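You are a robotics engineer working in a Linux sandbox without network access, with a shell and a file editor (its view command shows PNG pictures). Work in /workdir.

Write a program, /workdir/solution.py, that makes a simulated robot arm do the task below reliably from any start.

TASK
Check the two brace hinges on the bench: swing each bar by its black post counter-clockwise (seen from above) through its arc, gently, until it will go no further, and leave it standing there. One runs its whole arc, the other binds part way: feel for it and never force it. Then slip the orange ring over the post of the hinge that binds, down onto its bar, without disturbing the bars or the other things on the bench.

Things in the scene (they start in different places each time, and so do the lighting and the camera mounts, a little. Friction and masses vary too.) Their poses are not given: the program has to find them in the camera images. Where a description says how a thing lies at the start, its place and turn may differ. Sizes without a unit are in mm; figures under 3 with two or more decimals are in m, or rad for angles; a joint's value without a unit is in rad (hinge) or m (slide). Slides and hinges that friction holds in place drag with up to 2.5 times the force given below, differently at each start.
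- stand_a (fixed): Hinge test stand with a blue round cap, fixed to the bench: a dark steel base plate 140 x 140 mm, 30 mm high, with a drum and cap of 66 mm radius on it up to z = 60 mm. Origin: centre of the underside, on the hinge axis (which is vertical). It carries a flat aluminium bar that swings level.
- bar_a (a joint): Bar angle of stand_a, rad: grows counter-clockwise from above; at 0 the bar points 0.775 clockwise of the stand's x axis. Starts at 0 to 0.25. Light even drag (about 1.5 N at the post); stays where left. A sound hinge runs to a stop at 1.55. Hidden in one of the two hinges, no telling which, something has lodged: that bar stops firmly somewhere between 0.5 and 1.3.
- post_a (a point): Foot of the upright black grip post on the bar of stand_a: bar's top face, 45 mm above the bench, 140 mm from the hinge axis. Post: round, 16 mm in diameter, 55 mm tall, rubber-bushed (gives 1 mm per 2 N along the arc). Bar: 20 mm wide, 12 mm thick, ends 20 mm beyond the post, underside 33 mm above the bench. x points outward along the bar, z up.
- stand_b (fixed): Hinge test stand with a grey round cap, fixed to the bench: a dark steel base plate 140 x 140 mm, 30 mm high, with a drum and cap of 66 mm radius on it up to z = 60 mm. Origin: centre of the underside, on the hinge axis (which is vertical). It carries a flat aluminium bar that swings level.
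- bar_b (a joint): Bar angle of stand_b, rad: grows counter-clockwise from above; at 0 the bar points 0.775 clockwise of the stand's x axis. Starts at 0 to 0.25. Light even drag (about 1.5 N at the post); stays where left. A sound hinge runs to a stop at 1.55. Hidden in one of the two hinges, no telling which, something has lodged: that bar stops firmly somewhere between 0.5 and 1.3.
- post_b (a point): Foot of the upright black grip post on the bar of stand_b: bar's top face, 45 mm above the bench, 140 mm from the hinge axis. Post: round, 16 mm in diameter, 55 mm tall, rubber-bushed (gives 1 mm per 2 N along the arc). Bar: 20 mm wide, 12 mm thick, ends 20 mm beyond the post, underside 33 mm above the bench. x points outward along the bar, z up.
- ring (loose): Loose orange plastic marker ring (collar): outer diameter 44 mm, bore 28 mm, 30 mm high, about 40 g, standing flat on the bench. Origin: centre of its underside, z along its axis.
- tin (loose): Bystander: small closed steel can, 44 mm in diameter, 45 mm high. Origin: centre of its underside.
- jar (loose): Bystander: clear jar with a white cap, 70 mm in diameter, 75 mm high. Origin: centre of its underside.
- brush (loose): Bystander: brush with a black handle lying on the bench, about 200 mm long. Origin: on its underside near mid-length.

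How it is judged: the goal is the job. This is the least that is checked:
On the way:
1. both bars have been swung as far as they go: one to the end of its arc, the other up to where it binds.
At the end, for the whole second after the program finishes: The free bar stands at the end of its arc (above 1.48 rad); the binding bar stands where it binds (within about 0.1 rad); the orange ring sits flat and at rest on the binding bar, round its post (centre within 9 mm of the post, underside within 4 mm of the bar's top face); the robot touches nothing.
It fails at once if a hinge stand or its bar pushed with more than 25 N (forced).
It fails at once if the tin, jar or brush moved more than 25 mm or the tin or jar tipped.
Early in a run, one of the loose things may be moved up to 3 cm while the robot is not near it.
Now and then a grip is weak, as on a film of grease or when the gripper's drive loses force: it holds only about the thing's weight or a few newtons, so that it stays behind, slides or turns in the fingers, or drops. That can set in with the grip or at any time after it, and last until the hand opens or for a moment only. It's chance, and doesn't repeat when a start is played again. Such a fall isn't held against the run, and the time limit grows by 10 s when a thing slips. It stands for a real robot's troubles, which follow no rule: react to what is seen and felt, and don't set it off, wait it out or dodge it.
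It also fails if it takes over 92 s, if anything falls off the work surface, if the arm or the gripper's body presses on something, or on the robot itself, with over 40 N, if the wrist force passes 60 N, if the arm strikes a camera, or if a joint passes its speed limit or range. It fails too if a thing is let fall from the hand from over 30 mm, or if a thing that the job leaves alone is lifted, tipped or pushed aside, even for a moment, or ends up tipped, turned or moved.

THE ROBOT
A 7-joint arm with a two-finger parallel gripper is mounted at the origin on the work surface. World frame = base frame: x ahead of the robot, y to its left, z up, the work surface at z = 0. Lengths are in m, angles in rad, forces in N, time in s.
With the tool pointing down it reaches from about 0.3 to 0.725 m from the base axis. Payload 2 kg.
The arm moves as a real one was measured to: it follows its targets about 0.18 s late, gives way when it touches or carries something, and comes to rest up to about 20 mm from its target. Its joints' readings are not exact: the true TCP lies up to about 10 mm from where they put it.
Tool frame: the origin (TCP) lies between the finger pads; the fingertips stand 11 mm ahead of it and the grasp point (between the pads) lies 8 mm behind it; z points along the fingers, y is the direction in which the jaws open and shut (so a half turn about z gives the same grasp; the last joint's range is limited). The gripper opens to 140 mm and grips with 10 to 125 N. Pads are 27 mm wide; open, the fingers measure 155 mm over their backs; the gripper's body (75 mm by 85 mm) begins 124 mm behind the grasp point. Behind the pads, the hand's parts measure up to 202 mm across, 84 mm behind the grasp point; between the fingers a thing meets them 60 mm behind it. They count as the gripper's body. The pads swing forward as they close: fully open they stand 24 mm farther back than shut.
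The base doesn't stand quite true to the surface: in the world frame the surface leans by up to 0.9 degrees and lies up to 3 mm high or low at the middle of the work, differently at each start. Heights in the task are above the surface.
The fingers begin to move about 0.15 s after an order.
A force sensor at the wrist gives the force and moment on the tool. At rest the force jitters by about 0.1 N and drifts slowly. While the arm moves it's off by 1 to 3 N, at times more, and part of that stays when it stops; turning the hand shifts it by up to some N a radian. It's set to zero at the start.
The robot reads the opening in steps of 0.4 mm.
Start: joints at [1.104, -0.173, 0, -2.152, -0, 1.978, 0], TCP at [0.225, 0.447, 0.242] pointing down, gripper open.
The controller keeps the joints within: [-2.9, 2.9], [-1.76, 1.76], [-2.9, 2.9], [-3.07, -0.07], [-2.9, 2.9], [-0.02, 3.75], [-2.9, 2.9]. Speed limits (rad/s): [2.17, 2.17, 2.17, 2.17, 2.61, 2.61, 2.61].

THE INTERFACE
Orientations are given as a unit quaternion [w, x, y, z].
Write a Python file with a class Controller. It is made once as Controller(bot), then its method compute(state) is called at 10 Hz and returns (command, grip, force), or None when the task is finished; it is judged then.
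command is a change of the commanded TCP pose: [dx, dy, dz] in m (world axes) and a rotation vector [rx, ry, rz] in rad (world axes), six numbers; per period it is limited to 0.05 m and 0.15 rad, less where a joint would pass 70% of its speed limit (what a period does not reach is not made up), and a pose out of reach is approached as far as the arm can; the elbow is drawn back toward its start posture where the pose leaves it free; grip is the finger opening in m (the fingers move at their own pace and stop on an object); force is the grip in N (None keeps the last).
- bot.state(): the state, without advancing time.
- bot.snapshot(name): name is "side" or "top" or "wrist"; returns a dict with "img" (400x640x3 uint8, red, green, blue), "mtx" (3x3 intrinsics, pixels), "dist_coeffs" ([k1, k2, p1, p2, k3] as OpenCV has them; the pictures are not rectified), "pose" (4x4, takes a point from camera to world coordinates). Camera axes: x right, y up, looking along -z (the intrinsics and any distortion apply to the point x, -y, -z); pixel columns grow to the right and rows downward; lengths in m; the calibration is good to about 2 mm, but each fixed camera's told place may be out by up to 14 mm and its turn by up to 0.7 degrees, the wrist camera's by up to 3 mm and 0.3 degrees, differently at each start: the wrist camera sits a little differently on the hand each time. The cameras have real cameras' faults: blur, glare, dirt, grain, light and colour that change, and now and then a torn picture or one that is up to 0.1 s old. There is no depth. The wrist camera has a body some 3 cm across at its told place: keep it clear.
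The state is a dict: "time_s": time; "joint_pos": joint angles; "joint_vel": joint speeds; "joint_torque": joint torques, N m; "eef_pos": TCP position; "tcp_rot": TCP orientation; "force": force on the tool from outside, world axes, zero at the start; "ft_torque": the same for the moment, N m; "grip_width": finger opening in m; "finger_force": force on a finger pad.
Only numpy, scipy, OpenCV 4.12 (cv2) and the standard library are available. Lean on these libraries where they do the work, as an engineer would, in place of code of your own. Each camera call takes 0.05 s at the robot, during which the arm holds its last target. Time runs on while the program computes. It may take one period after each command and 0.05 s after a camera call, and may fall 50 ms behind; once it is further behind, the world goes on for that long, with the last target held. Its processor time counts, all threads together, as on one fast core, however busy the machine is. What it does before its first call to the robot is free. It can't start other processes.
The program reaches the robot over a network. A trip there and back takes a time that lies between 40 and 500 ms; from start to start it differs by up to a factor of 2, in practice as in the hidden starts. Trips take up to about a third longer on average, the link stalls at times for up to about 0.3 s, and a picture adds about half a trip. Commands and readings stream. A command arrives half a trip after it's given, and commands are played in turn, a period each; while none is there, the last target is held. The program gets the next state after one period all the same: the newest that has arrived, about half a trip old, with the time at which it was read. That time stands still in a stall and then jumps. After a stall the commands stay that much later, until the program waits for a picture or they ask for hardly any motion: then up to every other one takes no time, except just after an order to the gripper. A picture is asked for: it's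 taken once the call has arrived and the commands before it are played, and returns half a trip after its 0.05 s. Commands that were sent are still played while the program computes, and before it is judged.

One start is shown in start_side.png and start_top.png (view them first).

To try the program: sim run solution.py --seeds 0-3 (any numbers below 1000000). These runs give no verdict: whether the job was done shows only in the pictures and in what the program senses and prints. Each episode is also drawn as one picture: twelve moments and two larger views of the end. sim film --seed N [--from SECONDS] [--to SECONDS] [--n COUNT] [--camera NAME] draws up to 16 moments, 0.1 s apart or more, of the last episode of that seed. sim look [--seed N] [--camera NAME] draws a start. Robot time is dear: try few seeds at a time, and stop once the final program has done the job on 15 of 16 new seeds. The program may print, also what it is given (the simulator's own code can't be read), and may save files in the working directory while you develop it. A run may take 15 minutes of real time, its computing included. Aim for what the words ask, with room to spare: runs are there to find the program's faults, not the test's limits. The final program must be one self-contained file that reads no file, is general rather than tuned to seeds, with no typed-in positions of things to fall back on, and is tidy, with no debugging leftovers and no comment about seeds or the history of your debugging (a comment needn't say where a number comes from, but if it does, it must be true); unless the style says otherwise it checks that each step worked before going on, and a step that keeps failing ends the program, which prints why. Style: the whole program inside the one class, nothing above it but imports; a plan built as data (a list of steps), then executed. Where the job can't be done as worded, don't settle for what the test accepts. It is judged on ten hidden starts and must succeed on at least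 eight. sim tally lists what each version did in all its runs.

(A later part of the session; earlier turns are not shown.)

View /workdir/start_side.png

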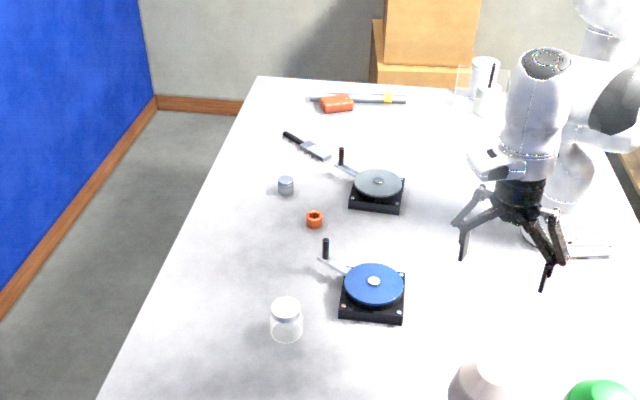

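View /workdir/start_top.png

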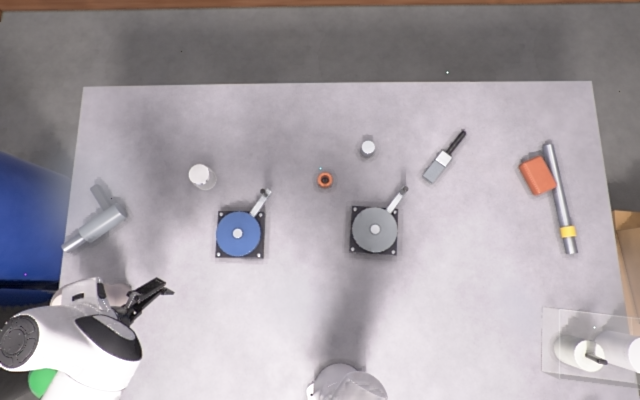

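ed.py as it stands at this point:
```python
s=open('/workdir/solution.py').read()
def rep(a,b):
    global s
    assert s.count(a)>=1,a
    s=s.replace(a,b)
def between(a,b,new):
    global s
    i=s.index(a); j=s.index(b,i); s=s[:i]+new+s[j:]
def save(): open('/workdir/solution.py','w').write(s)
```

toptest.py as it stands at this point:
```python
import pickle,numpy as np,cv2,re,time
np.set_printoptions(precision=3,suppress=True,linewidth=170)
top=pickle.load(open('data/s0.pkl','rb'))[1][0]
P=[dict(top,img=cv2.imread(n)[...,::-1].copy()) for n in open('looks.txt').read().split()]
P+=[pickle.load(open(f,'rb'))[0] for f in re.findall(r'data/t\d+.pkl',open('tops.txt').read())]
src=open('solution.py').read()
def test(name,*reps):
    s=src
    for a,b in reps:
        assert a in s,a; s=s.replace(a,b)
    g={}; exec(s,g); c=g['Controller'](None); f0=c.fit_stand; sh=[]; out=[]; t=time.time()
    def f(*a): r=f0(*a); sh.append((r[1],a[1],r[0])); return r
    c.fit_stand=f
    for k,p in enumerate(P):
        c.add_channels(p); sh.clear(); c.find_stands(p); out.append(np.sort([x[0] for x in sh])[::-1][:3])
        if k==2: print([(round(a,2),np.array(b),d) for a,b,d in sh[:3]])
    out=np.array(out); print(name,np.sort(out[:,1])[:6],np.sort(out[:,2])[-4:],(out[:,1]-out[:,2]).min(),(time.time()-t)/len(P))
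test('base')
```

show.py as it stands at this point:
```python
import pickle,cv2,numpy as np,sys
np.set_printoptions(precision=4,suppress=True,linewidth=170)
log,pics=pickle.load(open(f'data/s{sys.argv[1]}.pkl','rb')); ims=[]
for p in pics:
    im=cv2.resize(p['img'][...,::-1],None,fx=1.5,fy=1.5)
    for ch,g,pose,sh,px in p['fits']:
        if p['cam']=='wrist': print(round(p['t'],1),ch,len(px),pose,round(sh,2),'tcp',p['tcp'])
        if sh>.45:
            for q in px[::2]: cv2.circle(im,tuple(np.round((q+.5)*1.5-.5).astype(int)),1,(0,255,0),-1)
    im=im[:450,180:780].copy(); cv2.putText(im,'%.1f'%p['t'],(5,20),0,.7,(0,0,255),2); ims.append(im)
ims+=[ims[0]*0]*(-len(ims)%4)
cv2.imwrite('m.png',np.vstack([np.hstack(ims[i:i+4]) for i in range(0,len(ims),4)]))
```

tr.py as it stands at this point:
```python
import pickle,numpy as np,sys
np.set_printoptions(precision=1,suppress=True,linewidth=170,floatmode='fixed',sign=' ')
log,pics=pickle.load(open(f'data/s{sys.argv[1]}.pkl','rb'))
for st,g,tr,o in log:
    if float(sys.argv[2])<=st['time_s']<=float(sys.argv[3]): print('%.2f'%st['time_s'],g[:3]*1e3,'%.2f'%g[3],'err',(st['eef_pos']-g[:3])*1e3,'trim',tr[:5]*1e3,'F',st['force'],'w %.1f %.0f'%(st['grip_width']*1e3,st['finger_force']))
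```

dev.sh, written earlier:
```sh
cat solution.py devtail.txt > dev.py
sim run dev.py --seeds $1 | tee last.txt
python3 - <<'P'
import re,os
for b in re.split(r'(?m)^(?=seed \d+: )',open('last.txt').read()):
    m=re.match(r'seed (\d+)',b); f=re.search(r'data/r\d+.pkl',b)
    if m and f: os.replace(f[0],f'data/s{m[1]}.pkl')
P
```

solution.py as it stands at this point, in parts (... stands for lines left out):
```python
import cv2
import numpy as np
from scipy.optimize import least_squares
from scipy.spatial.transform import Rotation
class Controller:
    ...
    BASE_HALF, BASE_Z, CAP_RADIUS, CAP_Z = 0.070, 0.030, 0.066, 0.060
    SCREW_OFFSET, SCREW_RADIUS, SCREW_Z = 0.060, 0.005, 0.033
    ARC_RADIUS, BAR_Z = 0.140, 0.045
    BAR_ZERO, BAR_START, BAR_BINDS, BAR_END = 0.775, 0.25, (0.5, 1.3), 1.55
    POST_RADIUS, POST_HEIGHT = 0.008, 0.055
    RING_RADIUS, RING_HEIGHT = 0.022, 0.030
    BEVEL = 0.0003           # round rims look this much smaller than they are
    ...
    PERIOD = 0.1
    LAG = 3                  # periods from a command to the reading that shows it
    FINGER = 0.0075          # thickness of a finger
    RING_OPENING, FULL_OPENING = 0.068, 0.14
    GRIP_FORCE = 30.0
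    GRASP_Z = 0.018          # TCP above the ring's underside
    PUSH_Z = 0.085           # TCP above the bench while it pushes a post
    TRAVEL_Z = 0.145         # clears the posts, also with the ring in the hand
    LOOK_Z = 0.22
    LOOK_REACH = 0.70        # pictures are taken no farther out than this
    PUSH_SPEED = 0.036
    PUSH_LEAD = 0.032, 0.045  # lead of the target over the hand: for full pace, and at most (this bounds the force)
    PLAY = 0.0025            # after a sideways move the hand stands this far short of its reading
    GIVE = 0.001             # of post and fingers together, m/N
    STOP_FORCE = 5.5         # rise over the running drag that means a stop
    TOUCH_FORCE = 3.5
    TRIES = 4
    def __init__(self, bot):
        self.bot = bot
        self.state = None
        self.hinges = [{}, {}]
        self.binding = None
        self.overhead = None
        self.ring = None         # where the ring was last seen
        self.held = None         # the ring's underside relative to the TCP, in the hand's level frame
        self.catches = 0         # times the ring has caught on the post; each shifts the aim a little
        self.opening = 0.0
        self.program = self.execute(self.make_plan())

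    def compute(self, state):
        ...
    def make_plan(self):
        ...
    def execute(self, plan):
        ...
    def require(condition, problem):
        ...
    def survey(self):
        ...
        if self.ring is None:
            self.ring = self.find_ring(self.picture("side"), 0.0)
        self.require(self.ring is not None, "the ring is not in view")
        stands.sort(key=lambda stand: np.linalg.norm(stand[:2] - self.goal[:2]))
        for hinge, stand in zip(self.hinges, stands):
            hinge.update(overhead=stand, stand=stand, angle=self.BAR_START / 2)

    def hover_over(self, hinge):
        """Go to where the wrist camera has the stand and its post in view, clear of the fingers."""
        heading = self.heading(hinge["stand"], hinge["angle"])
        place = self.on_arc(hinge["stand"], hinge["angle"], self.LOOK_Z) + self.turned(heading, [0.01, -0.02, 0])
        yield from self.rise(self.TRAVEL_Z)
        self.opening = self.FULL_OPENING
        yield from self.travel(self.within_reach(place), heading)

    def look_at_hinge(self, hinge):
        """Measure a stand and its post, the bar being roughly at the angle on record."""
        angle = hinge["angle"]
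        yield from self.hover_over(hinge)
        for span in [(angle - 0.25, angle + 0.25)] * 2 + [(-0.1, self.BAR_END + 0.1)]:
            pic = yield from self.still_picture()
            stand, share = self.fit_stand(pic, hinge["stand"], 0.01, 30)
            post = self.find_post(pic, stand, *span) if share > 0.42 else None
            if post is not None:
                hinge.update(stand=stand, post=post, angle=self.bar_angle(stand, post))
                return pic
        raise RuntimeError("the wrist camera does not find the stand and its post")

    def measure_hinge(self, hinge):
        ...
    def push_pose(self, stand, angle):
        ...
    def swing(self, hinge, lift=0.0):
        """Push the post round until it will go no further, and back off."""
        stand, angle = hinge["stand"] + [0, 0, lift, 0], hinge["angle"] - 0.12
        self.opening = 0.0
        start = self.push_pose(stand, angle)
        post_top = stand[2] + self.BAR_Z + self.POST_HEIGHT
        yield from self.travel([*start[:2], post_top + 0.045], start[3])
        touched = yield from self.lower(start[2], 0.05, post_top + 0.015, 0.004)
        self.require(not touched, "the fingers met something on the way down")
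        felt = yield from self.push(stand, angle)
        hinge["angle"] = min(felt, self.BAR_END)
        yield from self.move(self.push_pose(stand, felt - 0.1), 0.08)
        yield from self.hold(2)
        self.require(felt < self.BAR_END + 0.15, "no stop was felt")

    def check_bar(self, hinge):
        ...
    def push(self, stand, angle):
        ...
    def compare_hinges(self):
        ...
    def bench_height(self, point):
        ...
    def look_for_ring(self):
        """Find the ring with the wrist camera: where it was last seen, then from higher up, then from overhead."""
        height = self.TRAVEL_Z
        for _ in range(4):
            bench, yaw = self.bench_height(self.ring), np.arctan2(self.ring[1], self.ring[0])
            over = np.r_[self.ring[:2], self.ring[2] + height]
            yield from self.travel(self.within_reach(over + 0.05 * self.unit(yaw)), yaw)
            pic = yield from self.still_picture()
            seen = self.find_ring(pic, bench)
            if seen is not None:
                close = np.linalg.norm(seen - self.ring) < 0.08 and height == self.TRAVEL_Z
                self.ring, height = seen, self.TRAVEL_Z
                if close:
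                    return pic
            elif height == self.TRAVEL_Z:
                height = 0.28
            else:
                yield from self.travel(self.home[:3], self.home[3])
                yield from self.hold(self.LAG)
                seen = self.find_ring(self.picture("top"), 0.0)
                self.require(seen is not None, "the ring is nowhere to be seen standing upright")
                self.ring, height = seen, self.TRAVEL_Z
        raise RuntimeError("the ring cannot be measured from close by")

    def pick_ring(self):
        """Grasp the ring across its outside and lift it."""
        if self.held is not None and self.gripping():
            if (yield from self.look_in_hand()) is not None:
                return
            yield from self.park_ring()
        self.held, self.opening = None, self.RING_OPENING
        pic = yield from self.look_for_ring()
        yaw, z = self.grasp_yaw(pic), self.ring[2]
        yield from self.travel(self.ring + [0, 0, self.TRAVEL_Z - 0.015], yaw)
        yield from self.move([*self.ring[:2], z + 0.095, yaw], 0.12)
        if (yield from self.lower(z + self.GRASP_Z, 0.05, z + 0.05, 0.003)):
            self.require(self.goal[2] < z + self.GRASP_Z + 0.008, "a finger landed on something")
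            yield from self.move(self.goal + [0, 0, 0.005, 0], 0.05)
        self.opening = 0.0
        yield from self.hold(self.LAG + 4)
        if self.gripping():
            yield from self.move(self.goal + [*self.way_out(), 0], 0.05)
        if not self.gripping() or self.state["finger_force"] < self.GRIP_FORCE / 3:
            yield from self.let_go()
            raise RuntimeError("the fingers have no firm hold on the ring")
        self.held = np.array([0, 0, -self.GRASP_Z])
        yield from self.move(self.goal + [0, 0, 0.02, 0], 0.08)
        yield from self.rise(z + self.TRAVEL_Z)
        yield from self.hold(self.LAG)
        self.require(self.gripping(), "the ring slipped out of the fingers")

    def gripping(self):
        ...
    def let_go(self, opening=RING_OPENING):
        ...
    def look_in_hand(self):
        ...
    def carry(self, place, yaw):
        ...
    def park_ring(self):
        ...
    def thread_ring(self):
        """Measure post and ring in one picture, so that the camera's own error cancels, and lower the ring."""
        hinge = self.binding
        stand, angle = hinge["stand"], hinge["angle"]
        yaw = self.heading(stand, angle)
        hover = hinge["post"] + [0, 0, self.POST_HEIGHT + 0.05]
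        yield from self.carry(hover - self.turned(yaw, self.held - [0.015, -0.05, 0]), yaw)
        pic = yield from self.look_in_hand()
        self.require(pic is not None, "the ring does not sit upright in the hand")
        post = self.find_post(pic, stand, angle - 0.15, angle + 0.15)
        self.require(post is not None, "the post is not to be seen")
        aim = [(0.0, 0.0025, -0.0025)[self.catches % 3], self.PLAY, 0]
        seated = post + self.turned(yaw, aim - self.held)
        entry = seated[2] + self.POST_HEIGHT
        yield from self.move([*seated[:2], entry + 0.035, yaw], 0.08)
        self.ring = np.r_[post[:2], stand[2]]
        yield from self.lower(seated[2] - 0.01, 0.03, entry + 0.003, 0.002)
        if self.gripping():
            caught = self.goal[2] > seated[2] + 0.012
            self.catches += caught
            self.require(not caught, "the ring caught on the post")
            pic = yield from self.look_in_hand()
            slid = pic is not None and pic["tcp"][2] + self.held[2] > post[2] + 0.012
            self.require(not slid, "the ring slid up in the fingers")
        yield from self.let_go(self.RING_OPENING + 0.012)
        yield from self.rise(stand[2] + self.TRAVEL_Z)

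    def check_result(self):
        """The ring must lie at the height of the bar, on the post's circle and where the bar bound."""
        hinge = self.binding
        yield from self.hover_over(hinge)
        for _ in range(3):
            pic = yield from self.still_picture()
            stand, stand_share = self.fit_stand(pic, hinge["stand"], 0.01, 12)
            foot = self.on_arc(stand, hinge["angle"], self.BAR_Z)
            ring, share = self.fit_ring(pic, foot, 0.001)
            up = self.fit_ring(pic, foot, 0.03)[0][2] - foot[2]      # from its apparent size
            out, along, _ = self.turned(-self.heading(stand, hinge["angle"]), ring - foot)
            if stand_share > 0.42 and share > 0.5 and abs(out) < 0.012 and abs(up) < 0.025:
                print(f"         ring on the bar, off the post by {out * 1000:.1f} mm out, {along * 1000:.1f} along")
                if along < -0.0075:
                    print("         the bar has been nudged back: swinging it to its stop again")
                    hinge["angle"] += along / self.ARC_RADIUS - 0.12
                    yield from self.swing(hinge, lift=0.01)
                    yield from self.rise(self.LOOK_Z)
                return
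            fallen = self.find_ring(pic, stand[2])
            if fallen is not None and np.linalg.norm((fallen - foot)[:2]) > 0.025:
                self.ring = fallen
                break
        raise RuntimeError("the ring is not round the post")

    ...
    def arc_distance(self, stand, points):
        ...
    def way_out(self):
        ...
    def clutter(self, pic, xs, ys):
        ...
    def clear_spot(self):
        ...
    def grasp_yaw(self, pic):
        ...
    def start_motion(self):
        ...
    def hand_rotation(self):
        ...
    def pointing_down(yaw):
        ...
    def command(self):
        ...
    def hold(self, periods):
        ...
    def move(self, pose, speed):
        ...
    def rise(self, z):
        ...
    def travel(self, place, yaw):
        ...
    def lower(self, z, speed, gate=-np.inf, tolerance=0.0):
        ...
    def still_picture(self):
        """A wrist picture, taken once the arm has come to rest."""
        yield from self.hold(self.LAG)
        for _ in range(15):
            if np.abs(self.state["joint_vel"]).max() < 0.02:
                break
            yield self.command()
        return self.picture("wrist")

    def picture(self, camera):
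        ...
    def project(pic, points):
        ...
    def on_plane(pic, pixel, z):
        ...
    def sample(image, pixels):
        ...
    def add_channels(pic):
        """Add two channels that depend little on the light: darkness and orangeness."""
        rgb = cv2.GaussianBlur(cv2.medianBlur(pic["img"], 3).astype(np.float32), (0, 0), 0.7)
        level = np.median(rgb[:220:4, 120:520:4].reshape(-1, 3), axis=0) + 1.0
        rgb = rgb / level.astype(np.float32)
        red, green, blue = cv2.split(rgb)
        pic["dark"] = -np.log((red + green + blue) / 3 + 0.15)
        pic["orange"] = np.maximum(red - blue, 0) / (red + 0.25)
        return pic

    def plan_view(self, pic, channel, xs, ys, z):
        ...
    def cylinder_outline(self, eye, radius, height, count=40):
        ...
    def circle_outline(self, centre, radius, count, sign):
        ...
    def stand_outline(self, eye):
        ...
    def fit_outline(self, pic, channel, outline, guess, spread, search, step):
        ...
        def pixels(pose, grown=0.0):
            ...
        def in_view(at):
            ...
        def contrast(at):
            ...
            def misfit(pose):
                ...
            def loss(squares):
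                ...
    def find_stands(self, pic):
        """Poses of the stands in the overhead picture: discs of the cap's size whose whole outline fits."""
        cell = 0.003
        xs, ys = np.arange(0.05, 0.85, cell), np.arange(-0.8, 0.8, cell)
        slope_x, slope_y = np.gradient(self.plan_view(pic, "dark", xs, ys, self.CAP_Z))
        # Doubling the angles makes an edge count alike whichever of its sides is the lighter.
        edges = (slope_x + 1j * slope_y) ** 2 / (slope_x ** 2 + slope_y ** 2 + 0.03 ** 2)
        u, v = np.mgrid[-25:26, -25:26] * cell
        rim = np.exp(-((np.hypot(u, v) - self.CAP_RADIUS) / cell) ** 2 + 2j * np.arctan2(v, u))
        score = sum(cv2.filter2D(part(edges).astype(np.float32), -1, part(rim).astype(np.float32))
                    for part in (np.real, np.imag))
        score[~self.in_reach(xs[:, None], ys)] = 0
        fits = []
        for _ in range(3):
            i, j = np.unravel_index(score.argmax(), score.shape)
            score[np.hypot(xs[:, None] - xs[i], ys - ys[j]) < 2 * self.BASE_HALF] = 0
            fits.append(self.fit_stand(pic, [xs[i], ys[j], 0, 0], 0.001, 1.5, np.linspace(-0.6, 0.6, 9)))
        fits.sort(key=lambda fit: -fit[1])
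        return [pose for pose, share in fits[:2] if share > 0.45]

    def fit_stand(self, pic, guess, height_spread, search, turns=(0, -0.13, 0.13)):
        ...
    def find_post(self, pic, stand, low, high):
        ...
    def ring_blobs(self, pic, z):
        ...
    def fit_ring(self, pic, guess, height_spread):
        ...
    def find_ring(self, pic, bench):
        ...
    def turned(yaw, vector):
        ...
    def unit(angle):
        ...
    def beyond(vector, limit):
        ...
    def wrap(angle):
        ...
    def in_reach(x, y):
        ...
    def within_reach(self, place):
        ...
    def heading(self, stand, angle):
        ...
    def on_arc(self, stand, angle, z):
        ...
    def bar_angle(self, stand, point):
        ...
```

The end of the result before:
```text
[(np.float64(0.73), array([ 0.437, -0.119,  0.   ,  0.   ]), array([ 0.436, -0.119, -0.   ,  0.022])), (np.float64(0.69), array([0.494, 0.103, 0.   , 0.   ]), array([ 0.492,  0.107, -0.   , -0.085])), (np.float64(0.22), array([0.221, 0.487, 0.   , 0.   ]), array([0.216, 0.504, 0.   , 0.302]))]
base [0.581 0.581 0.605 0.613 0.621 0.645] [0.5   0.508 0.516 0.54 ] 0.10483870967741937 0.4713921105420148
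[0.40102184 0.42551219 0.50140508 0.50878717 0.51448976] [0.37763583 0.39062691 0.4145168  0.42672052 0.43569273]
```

```bash
cd /workdir; python3 - <<'E'
from ed import *
rep('''        fits = []
        for _ in range(3):''','''        fits = []
        for _ in range(5):''')
save()
E
cat >> toptest.py <<'E'
from solution import Controller
c=Controller(None); A=[]
for p in P:
    S=c.find_stands(p); A+=S
    if len(S)!=2 or c.find_ring(p,0.) is None: print('miss')
A=np.array(A); print(A.min(0),A.max(0),np.sort(abs(A[:,3]))[-6:])
E
python3 toptest.py | tail -3; bash dev.sh 102,126,114,104,30,31 | grep -v -E "s  (survey|measure|check the|tell|swing)|data/r|drawn"
```

```text
base [0.581 0.581 0.605 0.613 0.621 0.645] [0.5   0.508 0.516 0.54 ] 0.10483870967741937 0.7932300788384897
miss
[ 0.323 -0.303 -0.001 -0.34 ] [0.621 0.301 0.    0.296] [0.261 0.261 0.296 0.302 0.327 0.34 ]
seed 102: ran (91.92 s, 1.53 s of it while the program computed)
  peaks (forces smoothed over 0.04 s; joint_speed as a share of its limit): {'wrist_N': 10.76, 'joint_speed': 0.49}
  printed:
      5.5 s  take the ring out of the near arc
     13.5 s  put the ring aside
             stop felt at 0.65 rad, bar seen at 0.66 rad
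             stop felt at 1.55 rad, bar seen at 1.56 rad
     45.7 s  pick up the ring
     55.2 s  slip the ring over the post
     61.0 s  failed: the ring does not sit upright in the hand
     61.0 s  pick up the ring
     74.3 s  slip the ring over the post
     80.5 s  failed: the ring does not sit upright in the hand
     80.5 s  pick up the ring
seed 126: ran (54.78 s, 1.61 s of it while the program computed)
  peaks (forces smoothed over 0.04 s; joint_speed as a share of its limit): {'wrist_N': 11.41, 'joint_speed': 0.45}
  printed:
             stop felt at 1.55 rad, bar seen at 1.57 rad
             stop felt at 1.20 rad, bar seen at 1.18 rad
     35.6 s  pick up the ring
     43.7 s  slip the ring over the post
             ring on the bar, off the post by -2.6 mm out, -1.2 along
     53.4 s  done
seed 114: ran (56.55 s, 1.61 s of it while the program computed)
  peaks (forces smoothed over 0.04 s; joint_speed as a share of its limit): {'wrist_N': 11.44, 'joint_speed': 0.48}
  printed:
             stop felt at 1.19 rad, bar seen at 1.17 rad
             stop felt at 1.53 rad, bar seen at 1.56 rad
     35.5 s  pick up the ring
     43.8 s  slip the ring over the post
             ring on the bar, off the post by -0.7 mm out, -1.1 along
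     55.1 s  done
seed 104: ran (56.92 s, 1.67 s of it while the program computed)
  peaks (forces smoothed over 0.04 s; joint_speed as a share of its limit): {'wrist_N': 11.75, 'joint_speed': 0.61}
  printed:
             stop felt at 1.19 rad, bar seen at 1.16 rad
             stop felt at 1.55 rad, bar seen at 1.56 rad
     36.3 s  pick up the ring
     43.7 s  slip the ring over the post
             ring on the bar, off the post by 4.7 mm out, -0.6 along
     55.5 s  done
seed 30: ran (56.32 s, 1.68 s of it while the program computed)
  peaks (forces smoothed over 0.04 s; joint_speed as a share of its limit): {'wrist_N': 10.43, 'joint_speed': 0.44}
  printed:
             stop felt at 1.55 rad, bar seen at 1.58 rad
             stop felt at 0.67 rad, bar seen at 0.68 rad
     32.8 s  pick up the ring
     42.9 s  slip the ring over the post
             ring on the bar, off the post by -0.9 mm out, -1.6 along
     54.9 s  done
seed 31: ran (53.91 s, 1.53 s of it while the program computed)
  peaks (forces smoothed over 0.04 s; joint_speed as a share of its limit): {'wrist_N': 9.88, 'joint_speed': 0.47}
  printed:
             stop felt at 1.16 rad, bar seen at 1.16 rad
             stop felt at 1.55 rad, bar seen at 1.57 rad
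     35.3 s  pick up the ring
     43.0 s  slip the ring over the post
             ring on the bar, off the post by 1.0 mm out, 0.5 along
     52.5 s  done
6 run
```

```bash
cd /workdir; python3 show.py 102 | tail -22; python3 tr.py 102 53 62 | awk 'NR%3==0' | cut -c1-150
```

View /workdir/m.png

```text
32.2 dark 24 [ 0.5499 -0.218   0.0361  0.    ] 0.83 tcp [ 0.5369 -0.2428  0.2164]
45.7 dark 172 [ 0.4396 -0.1381 -0.0041  0.0451] 0.62 tcp [ 0.5583 -0.0493  0.207 ]
45.7 dark 172 [ 0.4396 -0.1381 -0.0043  0.0454] 0.62 tcp [ 0.5583 -0.0493  0.207 ]
45.7 dark 172 [ 0.4393 -0.136  -0.0008  0.0662] 0.56 tcp [ 0.5583 -0.0493  0.207 ]
45.7 dark 24 [ 0.5339 -0.0346  0.0408  0.    ] 1.0 tcp [ 0.5583 -0.0493  0.207 ]
49.1 orange 40 [ 0.5646  0.279  -0.0044 -0.0001] 1.0 tcp [0.6115 0.3025 0.1337]
49.1 orange 40 [ 0.5646  0.279  -0.0044 -0.0001] 1.0 tcp [0.6115 0.3025 0.1337]
49.1 orange 40 [ 0.5646  0.279  -0.0044 -0.0001] 1.0 tcp [0.6115 0.3025 0.1337]
59.0 orange 44 [0.6389 0.0187 0.1364 0.0001] 0.45 tcp [0.6354 0.0201 0.1569]
61.0 orange 44 [0.6391 0.0187 0.1361 0.0001] 0.45 tcp [0.6356 0.0202 0.1566]
61.5 orange 44 [0.6392 0.0187 0.1359 0.0001] 0.45 tcp [0.6356 0.0202 0.1566]
61.9 orange 44 [0.6391 0.0188 0.136  0.0001] 0.45 tcp [0.6356 0.0202 0.1566]
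68.1 orange 40 [ 0.567   0.2758 -0.005  -0.0002] 1.0 tcp [0.6088 0.3036 0.1355]
68.1 orange 40 [ 0.5671  0.2758 -0.005  -0.0002] 1.0 tcp [0.6088 0.3036 0.1355]
68.1 orange 40 [ 0.5671  0.2758 -0.005  -0.0002] 1.0 tcp [0.6088 0.3036 0.1355]
78.4 orange 44 [0.641  0.0177 0.1334 0.0002] 0.45 tcp [0.6354 0.0201 0.1569]
80.5 orange 44 [0.6412 0.0177 0.133  0.0002] 0.45 tcp [0.6356 0.0202 0.1567]
80.9 orange 44 [0.6411 0.0178 0.1331 0.0002] 0.45 tcp [0.6356 0.0202 0.1567]
81.4 orange 44 [0.6412 0.0178 0.1331 0.0002] 0.45 tcp [0.6356 0.0202 0.1566]
88.3 orange 40 [ 0.5678  0.2812 -0.0052 -0.0002] 1.0 tcp [0.6073 0.3095 0.1356]
88.3 orange 40 [ 0.5678  0.2812 -0.0052 -0.0002] 1.0 tcp [0.6073 0.3095 0.1356]
88.3 orange 40 [ 0.5678  0.2812 -0.0052 -0.0002] 1.0 tcp [0.6073 0.3095 0.1356]
53.24 [ 564.6  279.0   13.6] 1.38 err [ 1.5  0.4  0.7] trim [ 0.1  2.8 -0.0] F [ 1.1  0.5  1.6] w 45.9 0
53.54 [ 564.6  279.0   13.6] 1.38 err [ 2.4  0.2  1.2] trim [ 0.1  2.8 -0.0] F [-0.0 -0.2  2.7] w 41.9 30
53.83 [ 564.6  279.0   30.4] 1.38 err [  2.4   0.2 -15.7] trim [ 0.1  2.8 -0.0] F [-0.1 -0.3  3.2] w 41.9 30
54.13 [ 564.6  279.0   47.1] 1.38 err [  3.4   1.8 -29.1] trim [ 0.1  2.8 -0.0] F [-0.3 -0.2 -1.2] w 41.9 30
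54.44 [ 564.6  279.0   95.9] 1.38 err [  6.8   3.5 -62.1] trim [ 0.1  2.8 -0.0] F [-0.1  0.7 -1.1] w 41.9 30
54.73 [ 564.6  279.0  136.9] 1.38 err [  7.1   2.9 -59.5] trim [ 0.1  2.8 -0.0] F [ 0.0  0.8  0.6] w 41.9 30
55.02 [ 564.6  279.0  140.6] 1.38 err [  6.8   2.8 -14.1] trim [ 0.1  2.8 -0.0] F [ 0.5  0.3 -0.3] w 41.9 30
55.33 [ 567.0  270.0  141.3] 1.33 err [ 3.8 11.4 -4.9] trim [ 0.0  1.3 -0.0] F [-0.3 -0.2 -0.6] w 41.9 30
55.64 [ 577.7  229.7  144.4] 1.08 err [-4.0 44.8 -8.2] trim [ 0.0  0.5 -0.0] F [-1.0  0.4 -0.8] w 41.9 30
55.94 [ 593.5  170.1  149.1] 0.72 err [ -4.2  67.0 -12.4] trim [ 0.0  0.2 -0.0] F [ 0.2 -0.0 -1.9] w 41.9 30
56.23 [ 610.6  105.7  154.2] 0.33 err [ -4.3  71.4 -12.6] trim [ 0.0  0.1 -0.0] F [-0.8  0.1 -1.1] w 41.9 30
56.54 [ 625.1   50.9  158.5] -0.00 err [ -4.0  56.3 -11.3] trim [ 0.0  0.0 -0.0] F [ 3.3 -0.2  1.7] w 41.9 30
56.84 [ 633.3   20.3  160.9] -0.19 err [ -4.5  29.3 -10.3] trim [ 0.0  0.0 -0.0] F [-0.1 -1.0 -1.3] w 41.9 30
57.13 [ 633.9   18.0  161.1] -0.20 err [-0.3 -0.3 -3.4] trim [ 0.0  0.0 -0.0] F [-0.1  0.7 -0.4] w 41.9 30
57.43 [ 633.9   18.0  161.1] -0.20 err [ 0.9 -4.5 -2.9] trim [ 0.0  0.0 -0.0] F [ 0.0  0.2 -0.3] w 41.9 30
57.74 [ 633.9   18.0  161.1] -0.20 err [ 1.0 -1.4 -3.6] trim [ 0.0  0.0 -0.0] F [ 0.0  0.3 -0.3] w 41.9 30
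58.03 [ 633.9   18.0  161.1] -0.20 err [ 1.2 -0.6 -3.7] trim [ 0.0  0.0 -0.0] F [ 0.1  0.5 -0.3] w 41.9 30
58.34 [ 633.9   18.0  161.1] -0.20 err [ 1.3  0.9 -3.9] trim [ 0.0  0.0 -0.0] F [ 0.0  0.3 -0.3] w 41.9 30
58.63 [ 633.9   18.0  161.1] -0.20 err [ 1.4  1.9 -4.1] trim [ 0.0  0.0 -0.0] F [ 0.2 -0.2 -0.6] w 41.9 30
59.07 [ 633.9   18.0  161.1] -0.20 err [ 1.5  2.1 -4.2] trim [ 0.0  0.0 -0.0] F [ 0.2  0.1 -0.4] w 41.9 30
59.38 [ 633.9   18.0  161.1] -0.20 err [ 1.6  2.2 -4.3] trim [ 0.0  0.0 -0.0] F [ 0.2  0.2 -0.7] w 41.9 30
59.67 [ 633.9   18.0  161.1] -0.20 err [ 1.6  2.1 -4.3] trim [ 0.0  0.0 -0.0] F [ 0.0  0.2 -0.4] w 41.9 30
59.97 [ 633.9   18.0  161.1] -0.20 err [ 1.6  2.2 -4.4] trim [ 0.0  0.0 -0.0] F [ 0.3 -0.0 -0.3] w 41.9 30
60.27 [ 633.9   18.0  161.1] -0.20 err [ 1.7  2.2 -4.4] trim [ 0.0  0.0 -0.0] F [ 0.0  0.1 -0.6] w 41.9 30
60.57 [ 633.9   18.0  161.1] -0.20 err [ 1.7  2.2 -4.4] trim [ 0.0  0.0 -0.0] F [ 0.4  0.4 -0.4] w 41.9 30
61.14 [ 633.9   18.0  161.1] -0.20 err [ 1.7  2.2 -4.5] trim [ 0.0  0.0 -0.0] F [ 0.4  0.2 -0.4] w 41.9 30
61.55 [ 633.9   18.0  161.1] -0.20 err [ 1.7  2.2 -4.5] trim [ 0.0  0.0 -0.0] F [ 0.4 -0.1 -0.3] w 41.9 30
```

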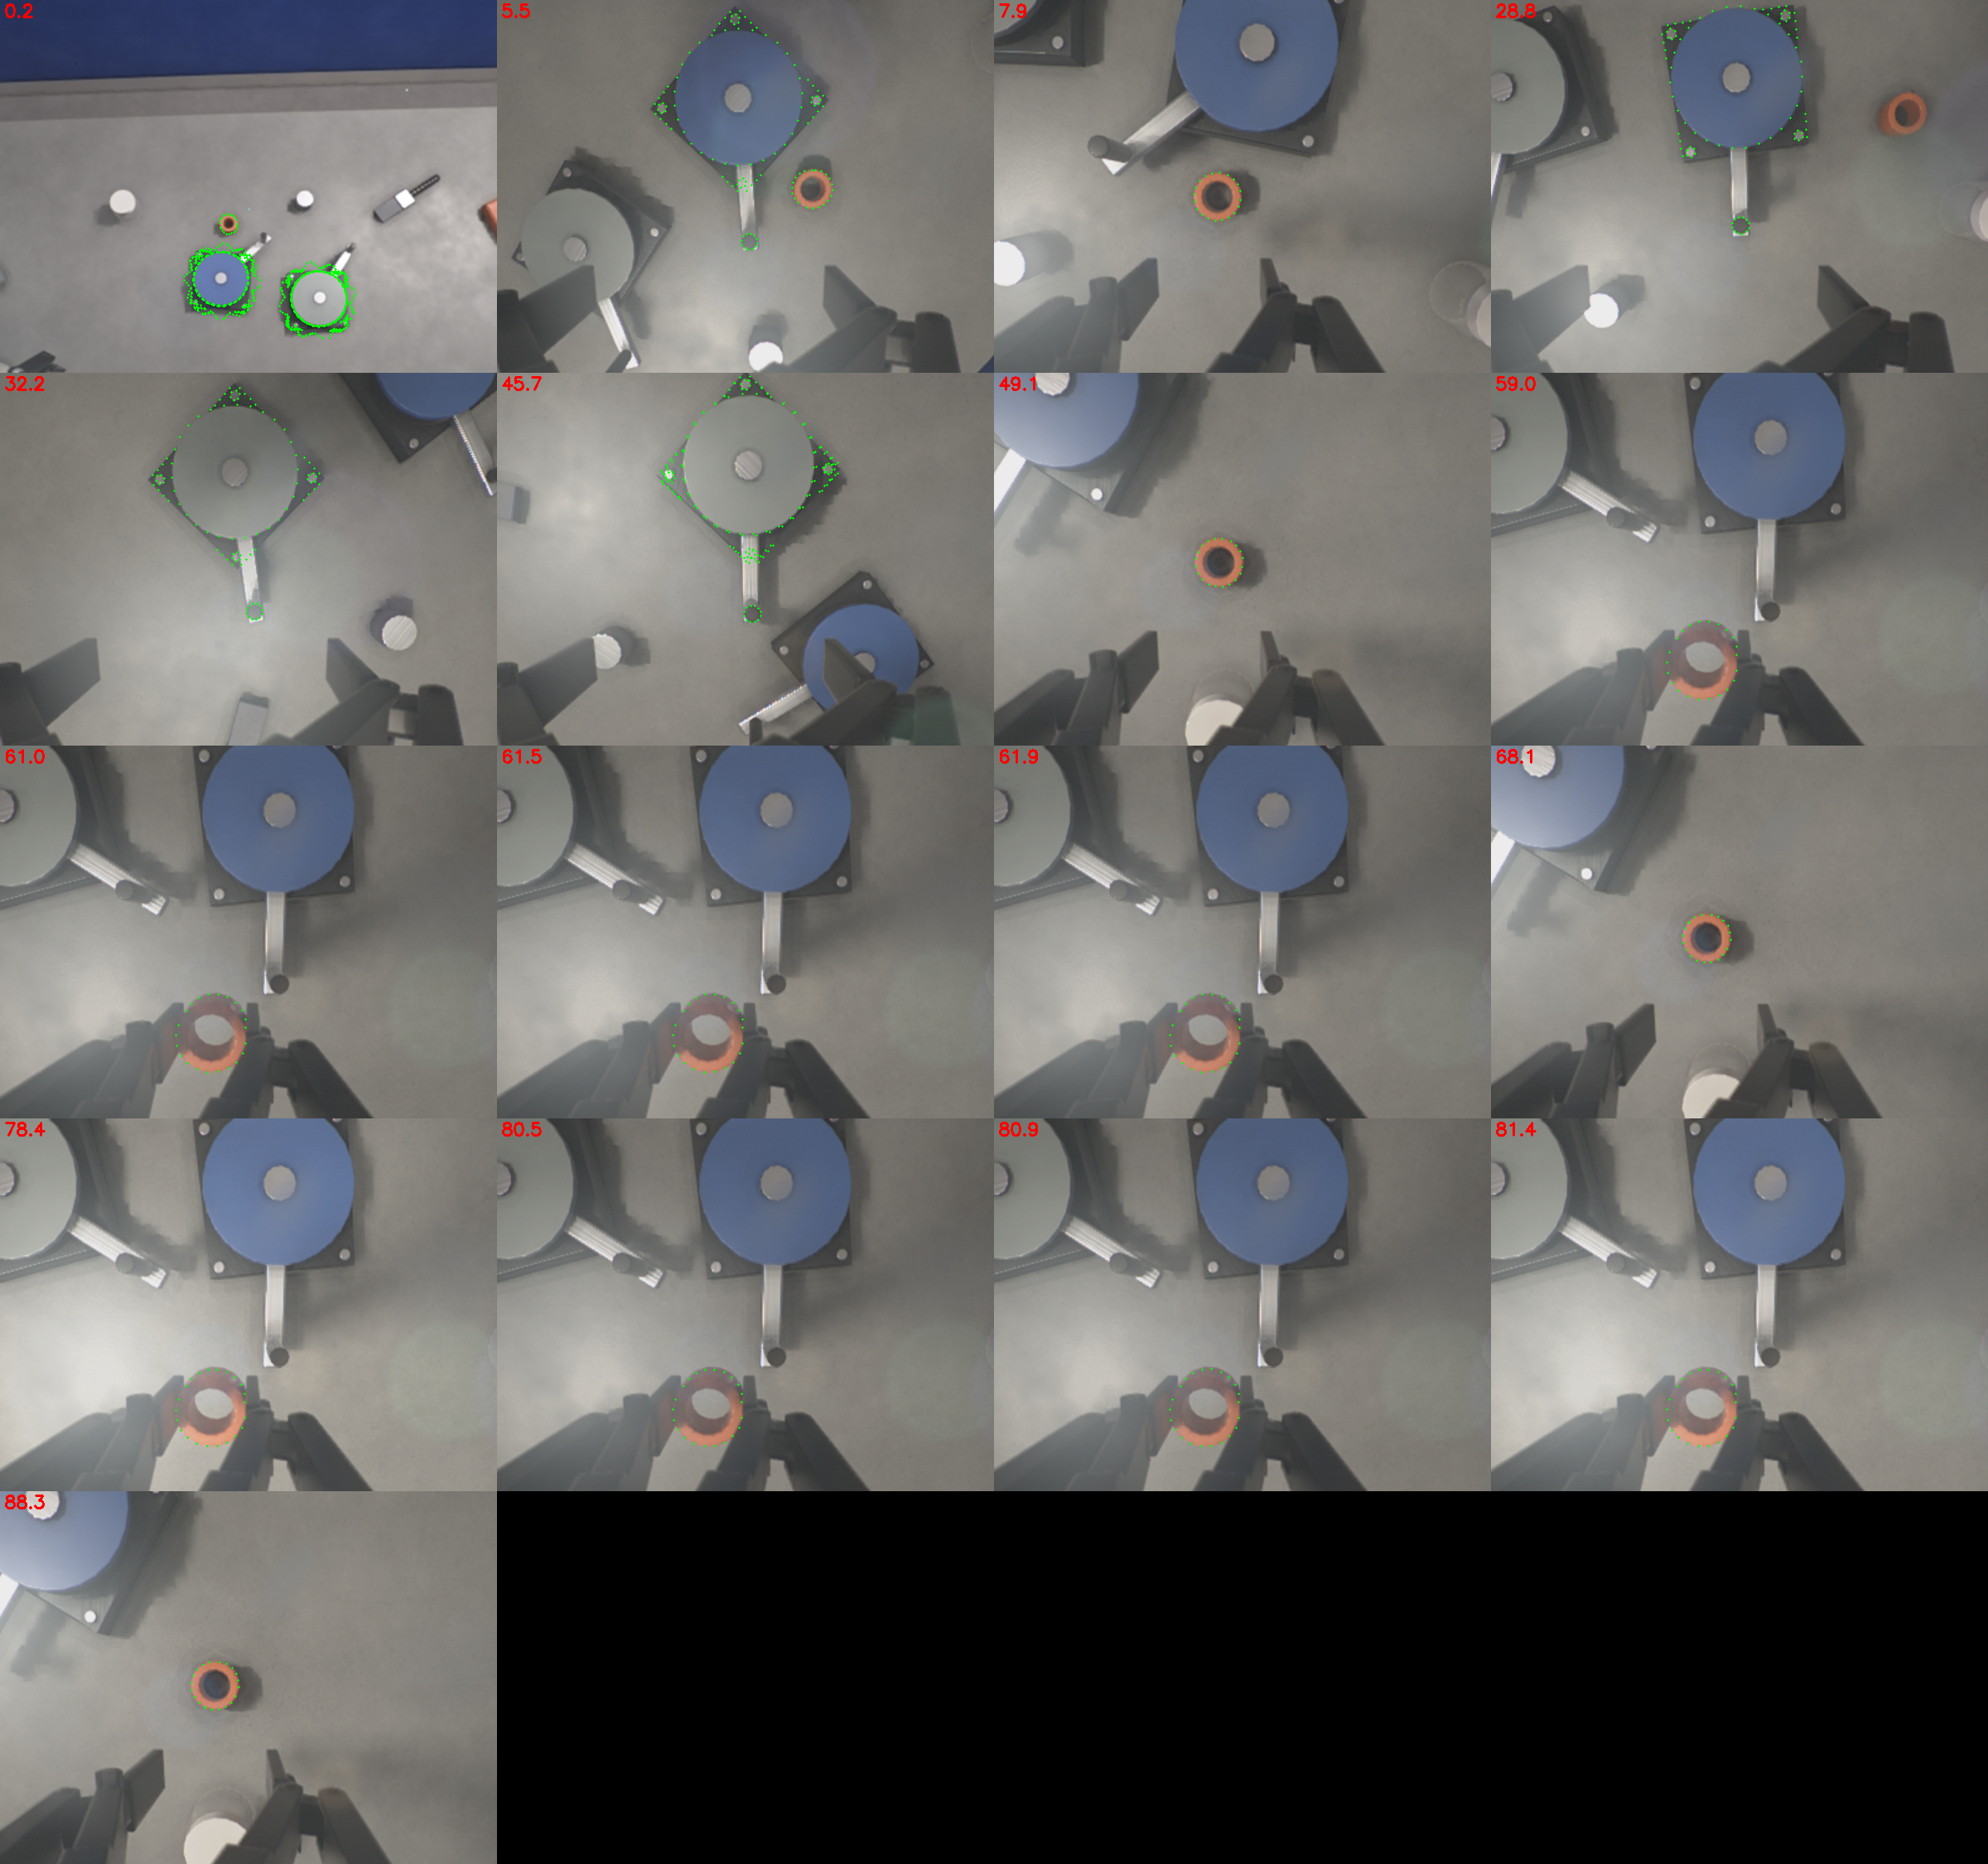

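```bash
cd /workdir; cat > ringtest.py <<'E'
import pickle,numpy as np,glob,time
np.set_printoptions(precision=2,suppress=True,linewidth=190)
H=[];B=[];N=[]
for f in sorted(glob.glob('data/s*.pkl')):
  log,pics=pickle.load(open(f,'rb')); T=np.array([l[0]['time_s'] for l in log])
  for p in pics:
    if p['cam']!='wrist': continue
    st,g,_,_=log[np.argmin(abs(T-p['t']))]; O=[x for x in p['fits'] if x[0]=='orange']
    if O and abs(st['grip_width']-.043)<.003: H.append((f[6:-4],p,g[3]))
    elif O and O[0][3]>.6: B.append((p,O[0][1][:3],O[0][2][:3]))
    if st['grip_width']>.06 and not O: N.append(p)
src=open('solution.py').read()
def test(name,*reps):
    s=src
    for a,b in reps:
        assert a in s,a; s=s.replace(a,b)
    g={}; exec(s,g); c=g['Controller'](None); out=[]
    for sd,p,yaw in H:
        c.add_channels(p); r,sh=c.fit_ring(p,p['tcp']+[0,0,-.018],.006); out.append([*c.turned(-yaw,r-p['tcp'])*1e3,sh])
    out=np.array(out); sd=np.array([h[0] for h in H])
    w=np.mean([out[sd==k,:3].std(0) for k in set(sd) if (sd==k).sum()>1],axis=0)
    b=[(lambda r:(r[1],np.linalg.norm((r[0]-t)[:2])*1e3))(c.fit_ring(c.add_channels(p),g0,.002)) for p,g0,t in B]
    n=[c.fit_ring(c.add_channels(p),p['tcp']+[0,0,-.018],.006)[1] for p in N]
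    print(name,len(H),'share',np.sort(out[:,3])[[0,4,8,10,14,len(H)//2]],'mean',out[:,:3].mean(0),'sd',out[:,:3].std(0),'within',w,'bench',np.min(b,0)[0].round(2),np.max(b,0)[1].round(1),'none',np.sort(n)[-3:])
if __name__=='__main__':
  test('base')
  ch='np.maximum(red - blue, 0) / (red + 0.25)'
  for st in ('0.045','0.03'):
    test('step'+st,('9, 0.07)',f'9, {st})'))
    test('rgb'+st,('9, 0.07)',f'9, {st})'),(ch,'np.maximum(red - (green + blue) / 2, 0) / (red + 0.25)'))
    test('rgbneg'+st,('9, 0.07)',f'9, {st})'),(ch,'np.maximum(red - (green + blue) / 2, -0.05) / (red + 0.25)'))
E
python3 ringtest.py
```

```text
base 70 share [0.3  0.45 0.45 0.7  0.8  0.86] mean [  0.47  -0.1  -18.68] sd [3.04 1.63 2.73] within [0.76 0.42 1.15] bench 0.64 1.9 none [0.   0.   0.07]
step0.045 70 share [0.39 0.57 0.64 0.68 0.82 0.89] mean [  0.36  -0.07 -18.46] sd [2.87 1.5  2.45] within [0.7  0.37 1.03] bench 0.64 1.9 none [0.02 0.05 0.07]
rgb0.045 70 share [0.3  0.64 0.7  0.73 0.82 0.86] mean [  0.21  -0.04 -18.02] sd [2.86 1.61 2.48] within [0.73 0.41 1.11] bench 0.39 5.3 none [0.   0.02 0.09]
rgbneg0.045 70 share [0.27 0.64 0.7  0.75 0.82 0.86] mean [  0.18  -0.03 -17.94] sd [2.83 1.59 2.43] within [0.72 0.4  1.1 ] bench 0.39 5.2 none [0.02 0.09 0.09]
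step0.03 70 share [0.41 0.73 0.77 0.77 0.82 0.89] mean [  0.33  -0.05 -18.38] sd [2.84 1.54 2.35] within [0.71 0.39 0.98] bench 0.64 1.9 none [0.09 0.09 0.09]
rgb0.03 70 share [0.41 0.77 0.8  0.82 0.82 0.89] mean [  0.17  -0.02 -17.85] sd [2.8  1.5  2.38] within [0.71 0.38 0.96] bench 0.64 3.1 none [0.09 0.09 0.11]
rgbneg0.03 70 share [0.32 0.77 0.8  0.82 0.82 0.89] mean [  0.16  -0.01 -17.83] sd [2.8  1.53 2.36] within [0.71 0.39 1.  ] bench 0.64 3.0 none [0.11 0.11 0.16]
```

```bash
cd /workdir; python3 - <<'E'
from ed import *
rep('9, 0.07)','9, 0.03)')
between('''        yield from self.hold(self.LAG)
        for _ in range(15):''','''        return self.picture("wrist")''','''        yield from self.hold(self.LAG - 1)
        for _ in range(12):
            before = self.state
            yield self.command()
            moved = np.linalg.norm(self.state["eef_pos"] - before["eef_pos"])
            if moved < 0.01 * (self.state["time_s"] - before["time_s"]):
                break
''')
save()
E
python3 - <<'E'
from ringtest import *
import cv2
from solution import Controller
c=Controller(None); o=[]
for sd,p,yaw in H:
    c.add_channels(p); r,sh=c.fit_ring(p,p['tcp']+[0,0,-.018],.006); o.append((sh,sd,p,r,c.turned(-yaw,r-p['tcp'])*1e3))
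o.sort(key=lambda x:x[0]); ims=[]
for sh,sd,p,r,l in o[:8]:
    print(sd,round(p['t'],1),round(sh,2),l)
    im=cv2.resize(p['img'][170:290,230:350,::-1],None,fx=4,fy=4)
    for q in c.project(p,r+c.cylinder_outline(p['pose'][:3,3]-r,.0217,.03)[0]): cv2.circle(im,tuple(((q-[230,170]+.5)*4).astype(int)),2,(0,255,0),-1)
    ims.append(im)
cv2.imwrite('m.png',np.vstack([np.hstack(ims[:4]),np.hstack(ims[4:])]))
E
```

View /workdir/m.png

```text
23 57.1 0.41 [  5.09  -7.92 -19.34]
23 52.4 0.7 [ -1.65   0.85 -16.05]
23 57.6 0.7 [ -3.62   0.72 -12.41]
102 78.4 0.73 [  4.04  -0.82 -19.83]
102 80.9 0.73 [  4.26  -0.84 -20.37]
102 59.0 0.75 [  3.29  -0.55 -19.85]
102 61.5 0.75 [  3.17  -0.54 -19.57]
102 61.0 0.77 [  3.17  -0.53 -19.61]
```

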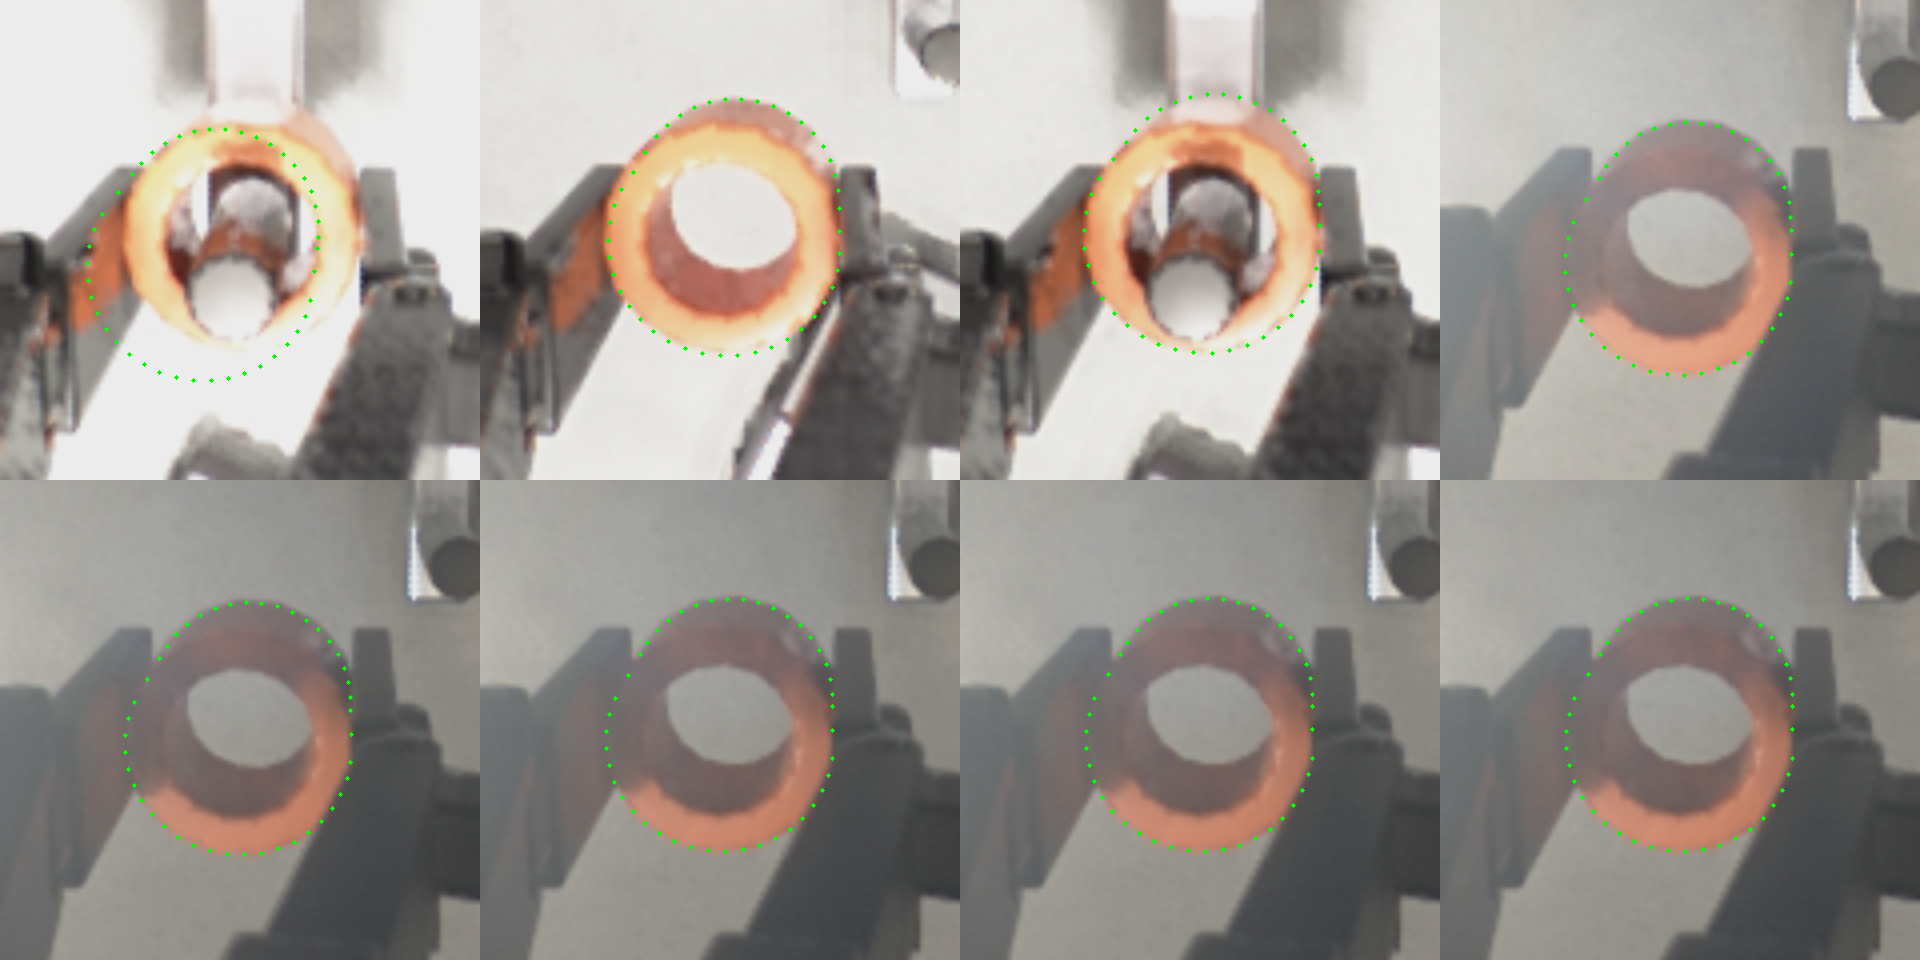

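```bash
cd /workdir; python3 - <<'E'
from ed import *
rep('''    def hover_over(self, hinge):''','''    def hover_over(self, hinge, aside=-0.02):''')
rep("[0.01, -0.02, 0]","[0.01, aside, 0]")
between('''        """Measure a stand and its post, the bar''','''            pic = yield from self.still_picture()''','''        """Measure a stand and its post; if glare or a stray bar angle defeats that, from other viewpoints."""
        expected, anywhere = (hinge["angle"] - 0.25, hinge["angle"] + 0.25), (-0.1, self.BAR_END + 0.1)
        for aside, span in (-0.02, expected), (0.03, expected), (-0.06, expected), (-0.02, anywhere):
            yield from self.hover_over(hinge, aside)
''')
rep('''        self.require(post is not None, "the post is not to be seen")
''','''        if post is None:         # lost in glare: go by the stand and the bar angle measured before
            stand, share = self.fit_stand(pic, stand, 0.002, 12)
            self.require(share > 0.42, "neither the post nor its stand is to be seen")
            post = self.on_arc(stand, angle, self.BAR_Z)
''')
rep('''                return pic
        return None
''','''                return pic
        # If a fresh grasp looks no better, the picture is at fault and not the grasp.
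        return pic if self.regrasped and self.gripping() else None
''')
rep('''                return
            yield from self.park_ring()
''','''                return
            yield from self.park_ring()
            self.regrasped = True
''')
rep('''        self.opening = 0.0
        self.program''','''        self.regrasped = False   # whether the ring has been set down for sitting askew in the hand
        self.opening = 0.0
        self.program''')
save()
E
bash dev.sh 102,23,24 | grep -v -E "s  (survey|measure|check the|tell|swing)|data/r|drawn"
```

```text
seed 102: ran (64.57 s, 1.51 s of it while the program computed)
  peaks (forces smoothed over 0.04 s; joint_speed as a share of its limit): {'wrist_N': 10.92, 'joint_speed': 0.46}
  printed:
      4.3 s  take the ring out of the near arc
     12.0 s  put the ring aside
             stop felt at 0.64 rad, bar seen at 0.66 rad
             stop felt at 1.55 rad, bar seen at 1.56 rad
     43.3 s  pick up the ring
     51.9 s  slip the ring over the post
             ring on the bar, off the post by 1.2 mm out, 0.9 along
     63.1 s  done
seed 23: ran (50.73 s, 1.52 s of it while the program computed)
  peaks (forces smoothed over 0.04 s; joint_speed as a share of its limit): {'wrist_N': 10.99, 'joint_speed': 0.5}
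  printed:
             stop felt at 1.55 rad, bar seen at 1.57 rad
             stop felt at 0.69 rad, bar seen at 0.68 rad
     30.9 s  pick up the ring
     39.3 s  slip the ring over the post
             ring on the bar, off the post by -1.8 mm out, -0.2 along
     49.3 s  done
seed 24: ran (73.57 s, 1.63 s of it while the program computed)
  peaks (forces smoothed over 0.04 s; joint_speed as a share of its limit): {'wrist_N': 11.03, 'joint_speed': 0.48}
  printed:
             stop felt at 1.16 rad, bar seen at 1.15 rad
     19.7 s  take the ring out of the far arc
     26.4 s  failed: the fingers have no firm hold on the ring
     27.3 s  take the ring out of the far arc
     34.3 s  put the ring aside
             stop felt at 1.54 rad, bar seen at 1.56 rad
     53.6 s  pick up the ring
     61.5 s  slip the ring over the post
             ring on the bar, off the post by -2.0 mm out, 0.2 along
     72.1 s  done
3 run
```

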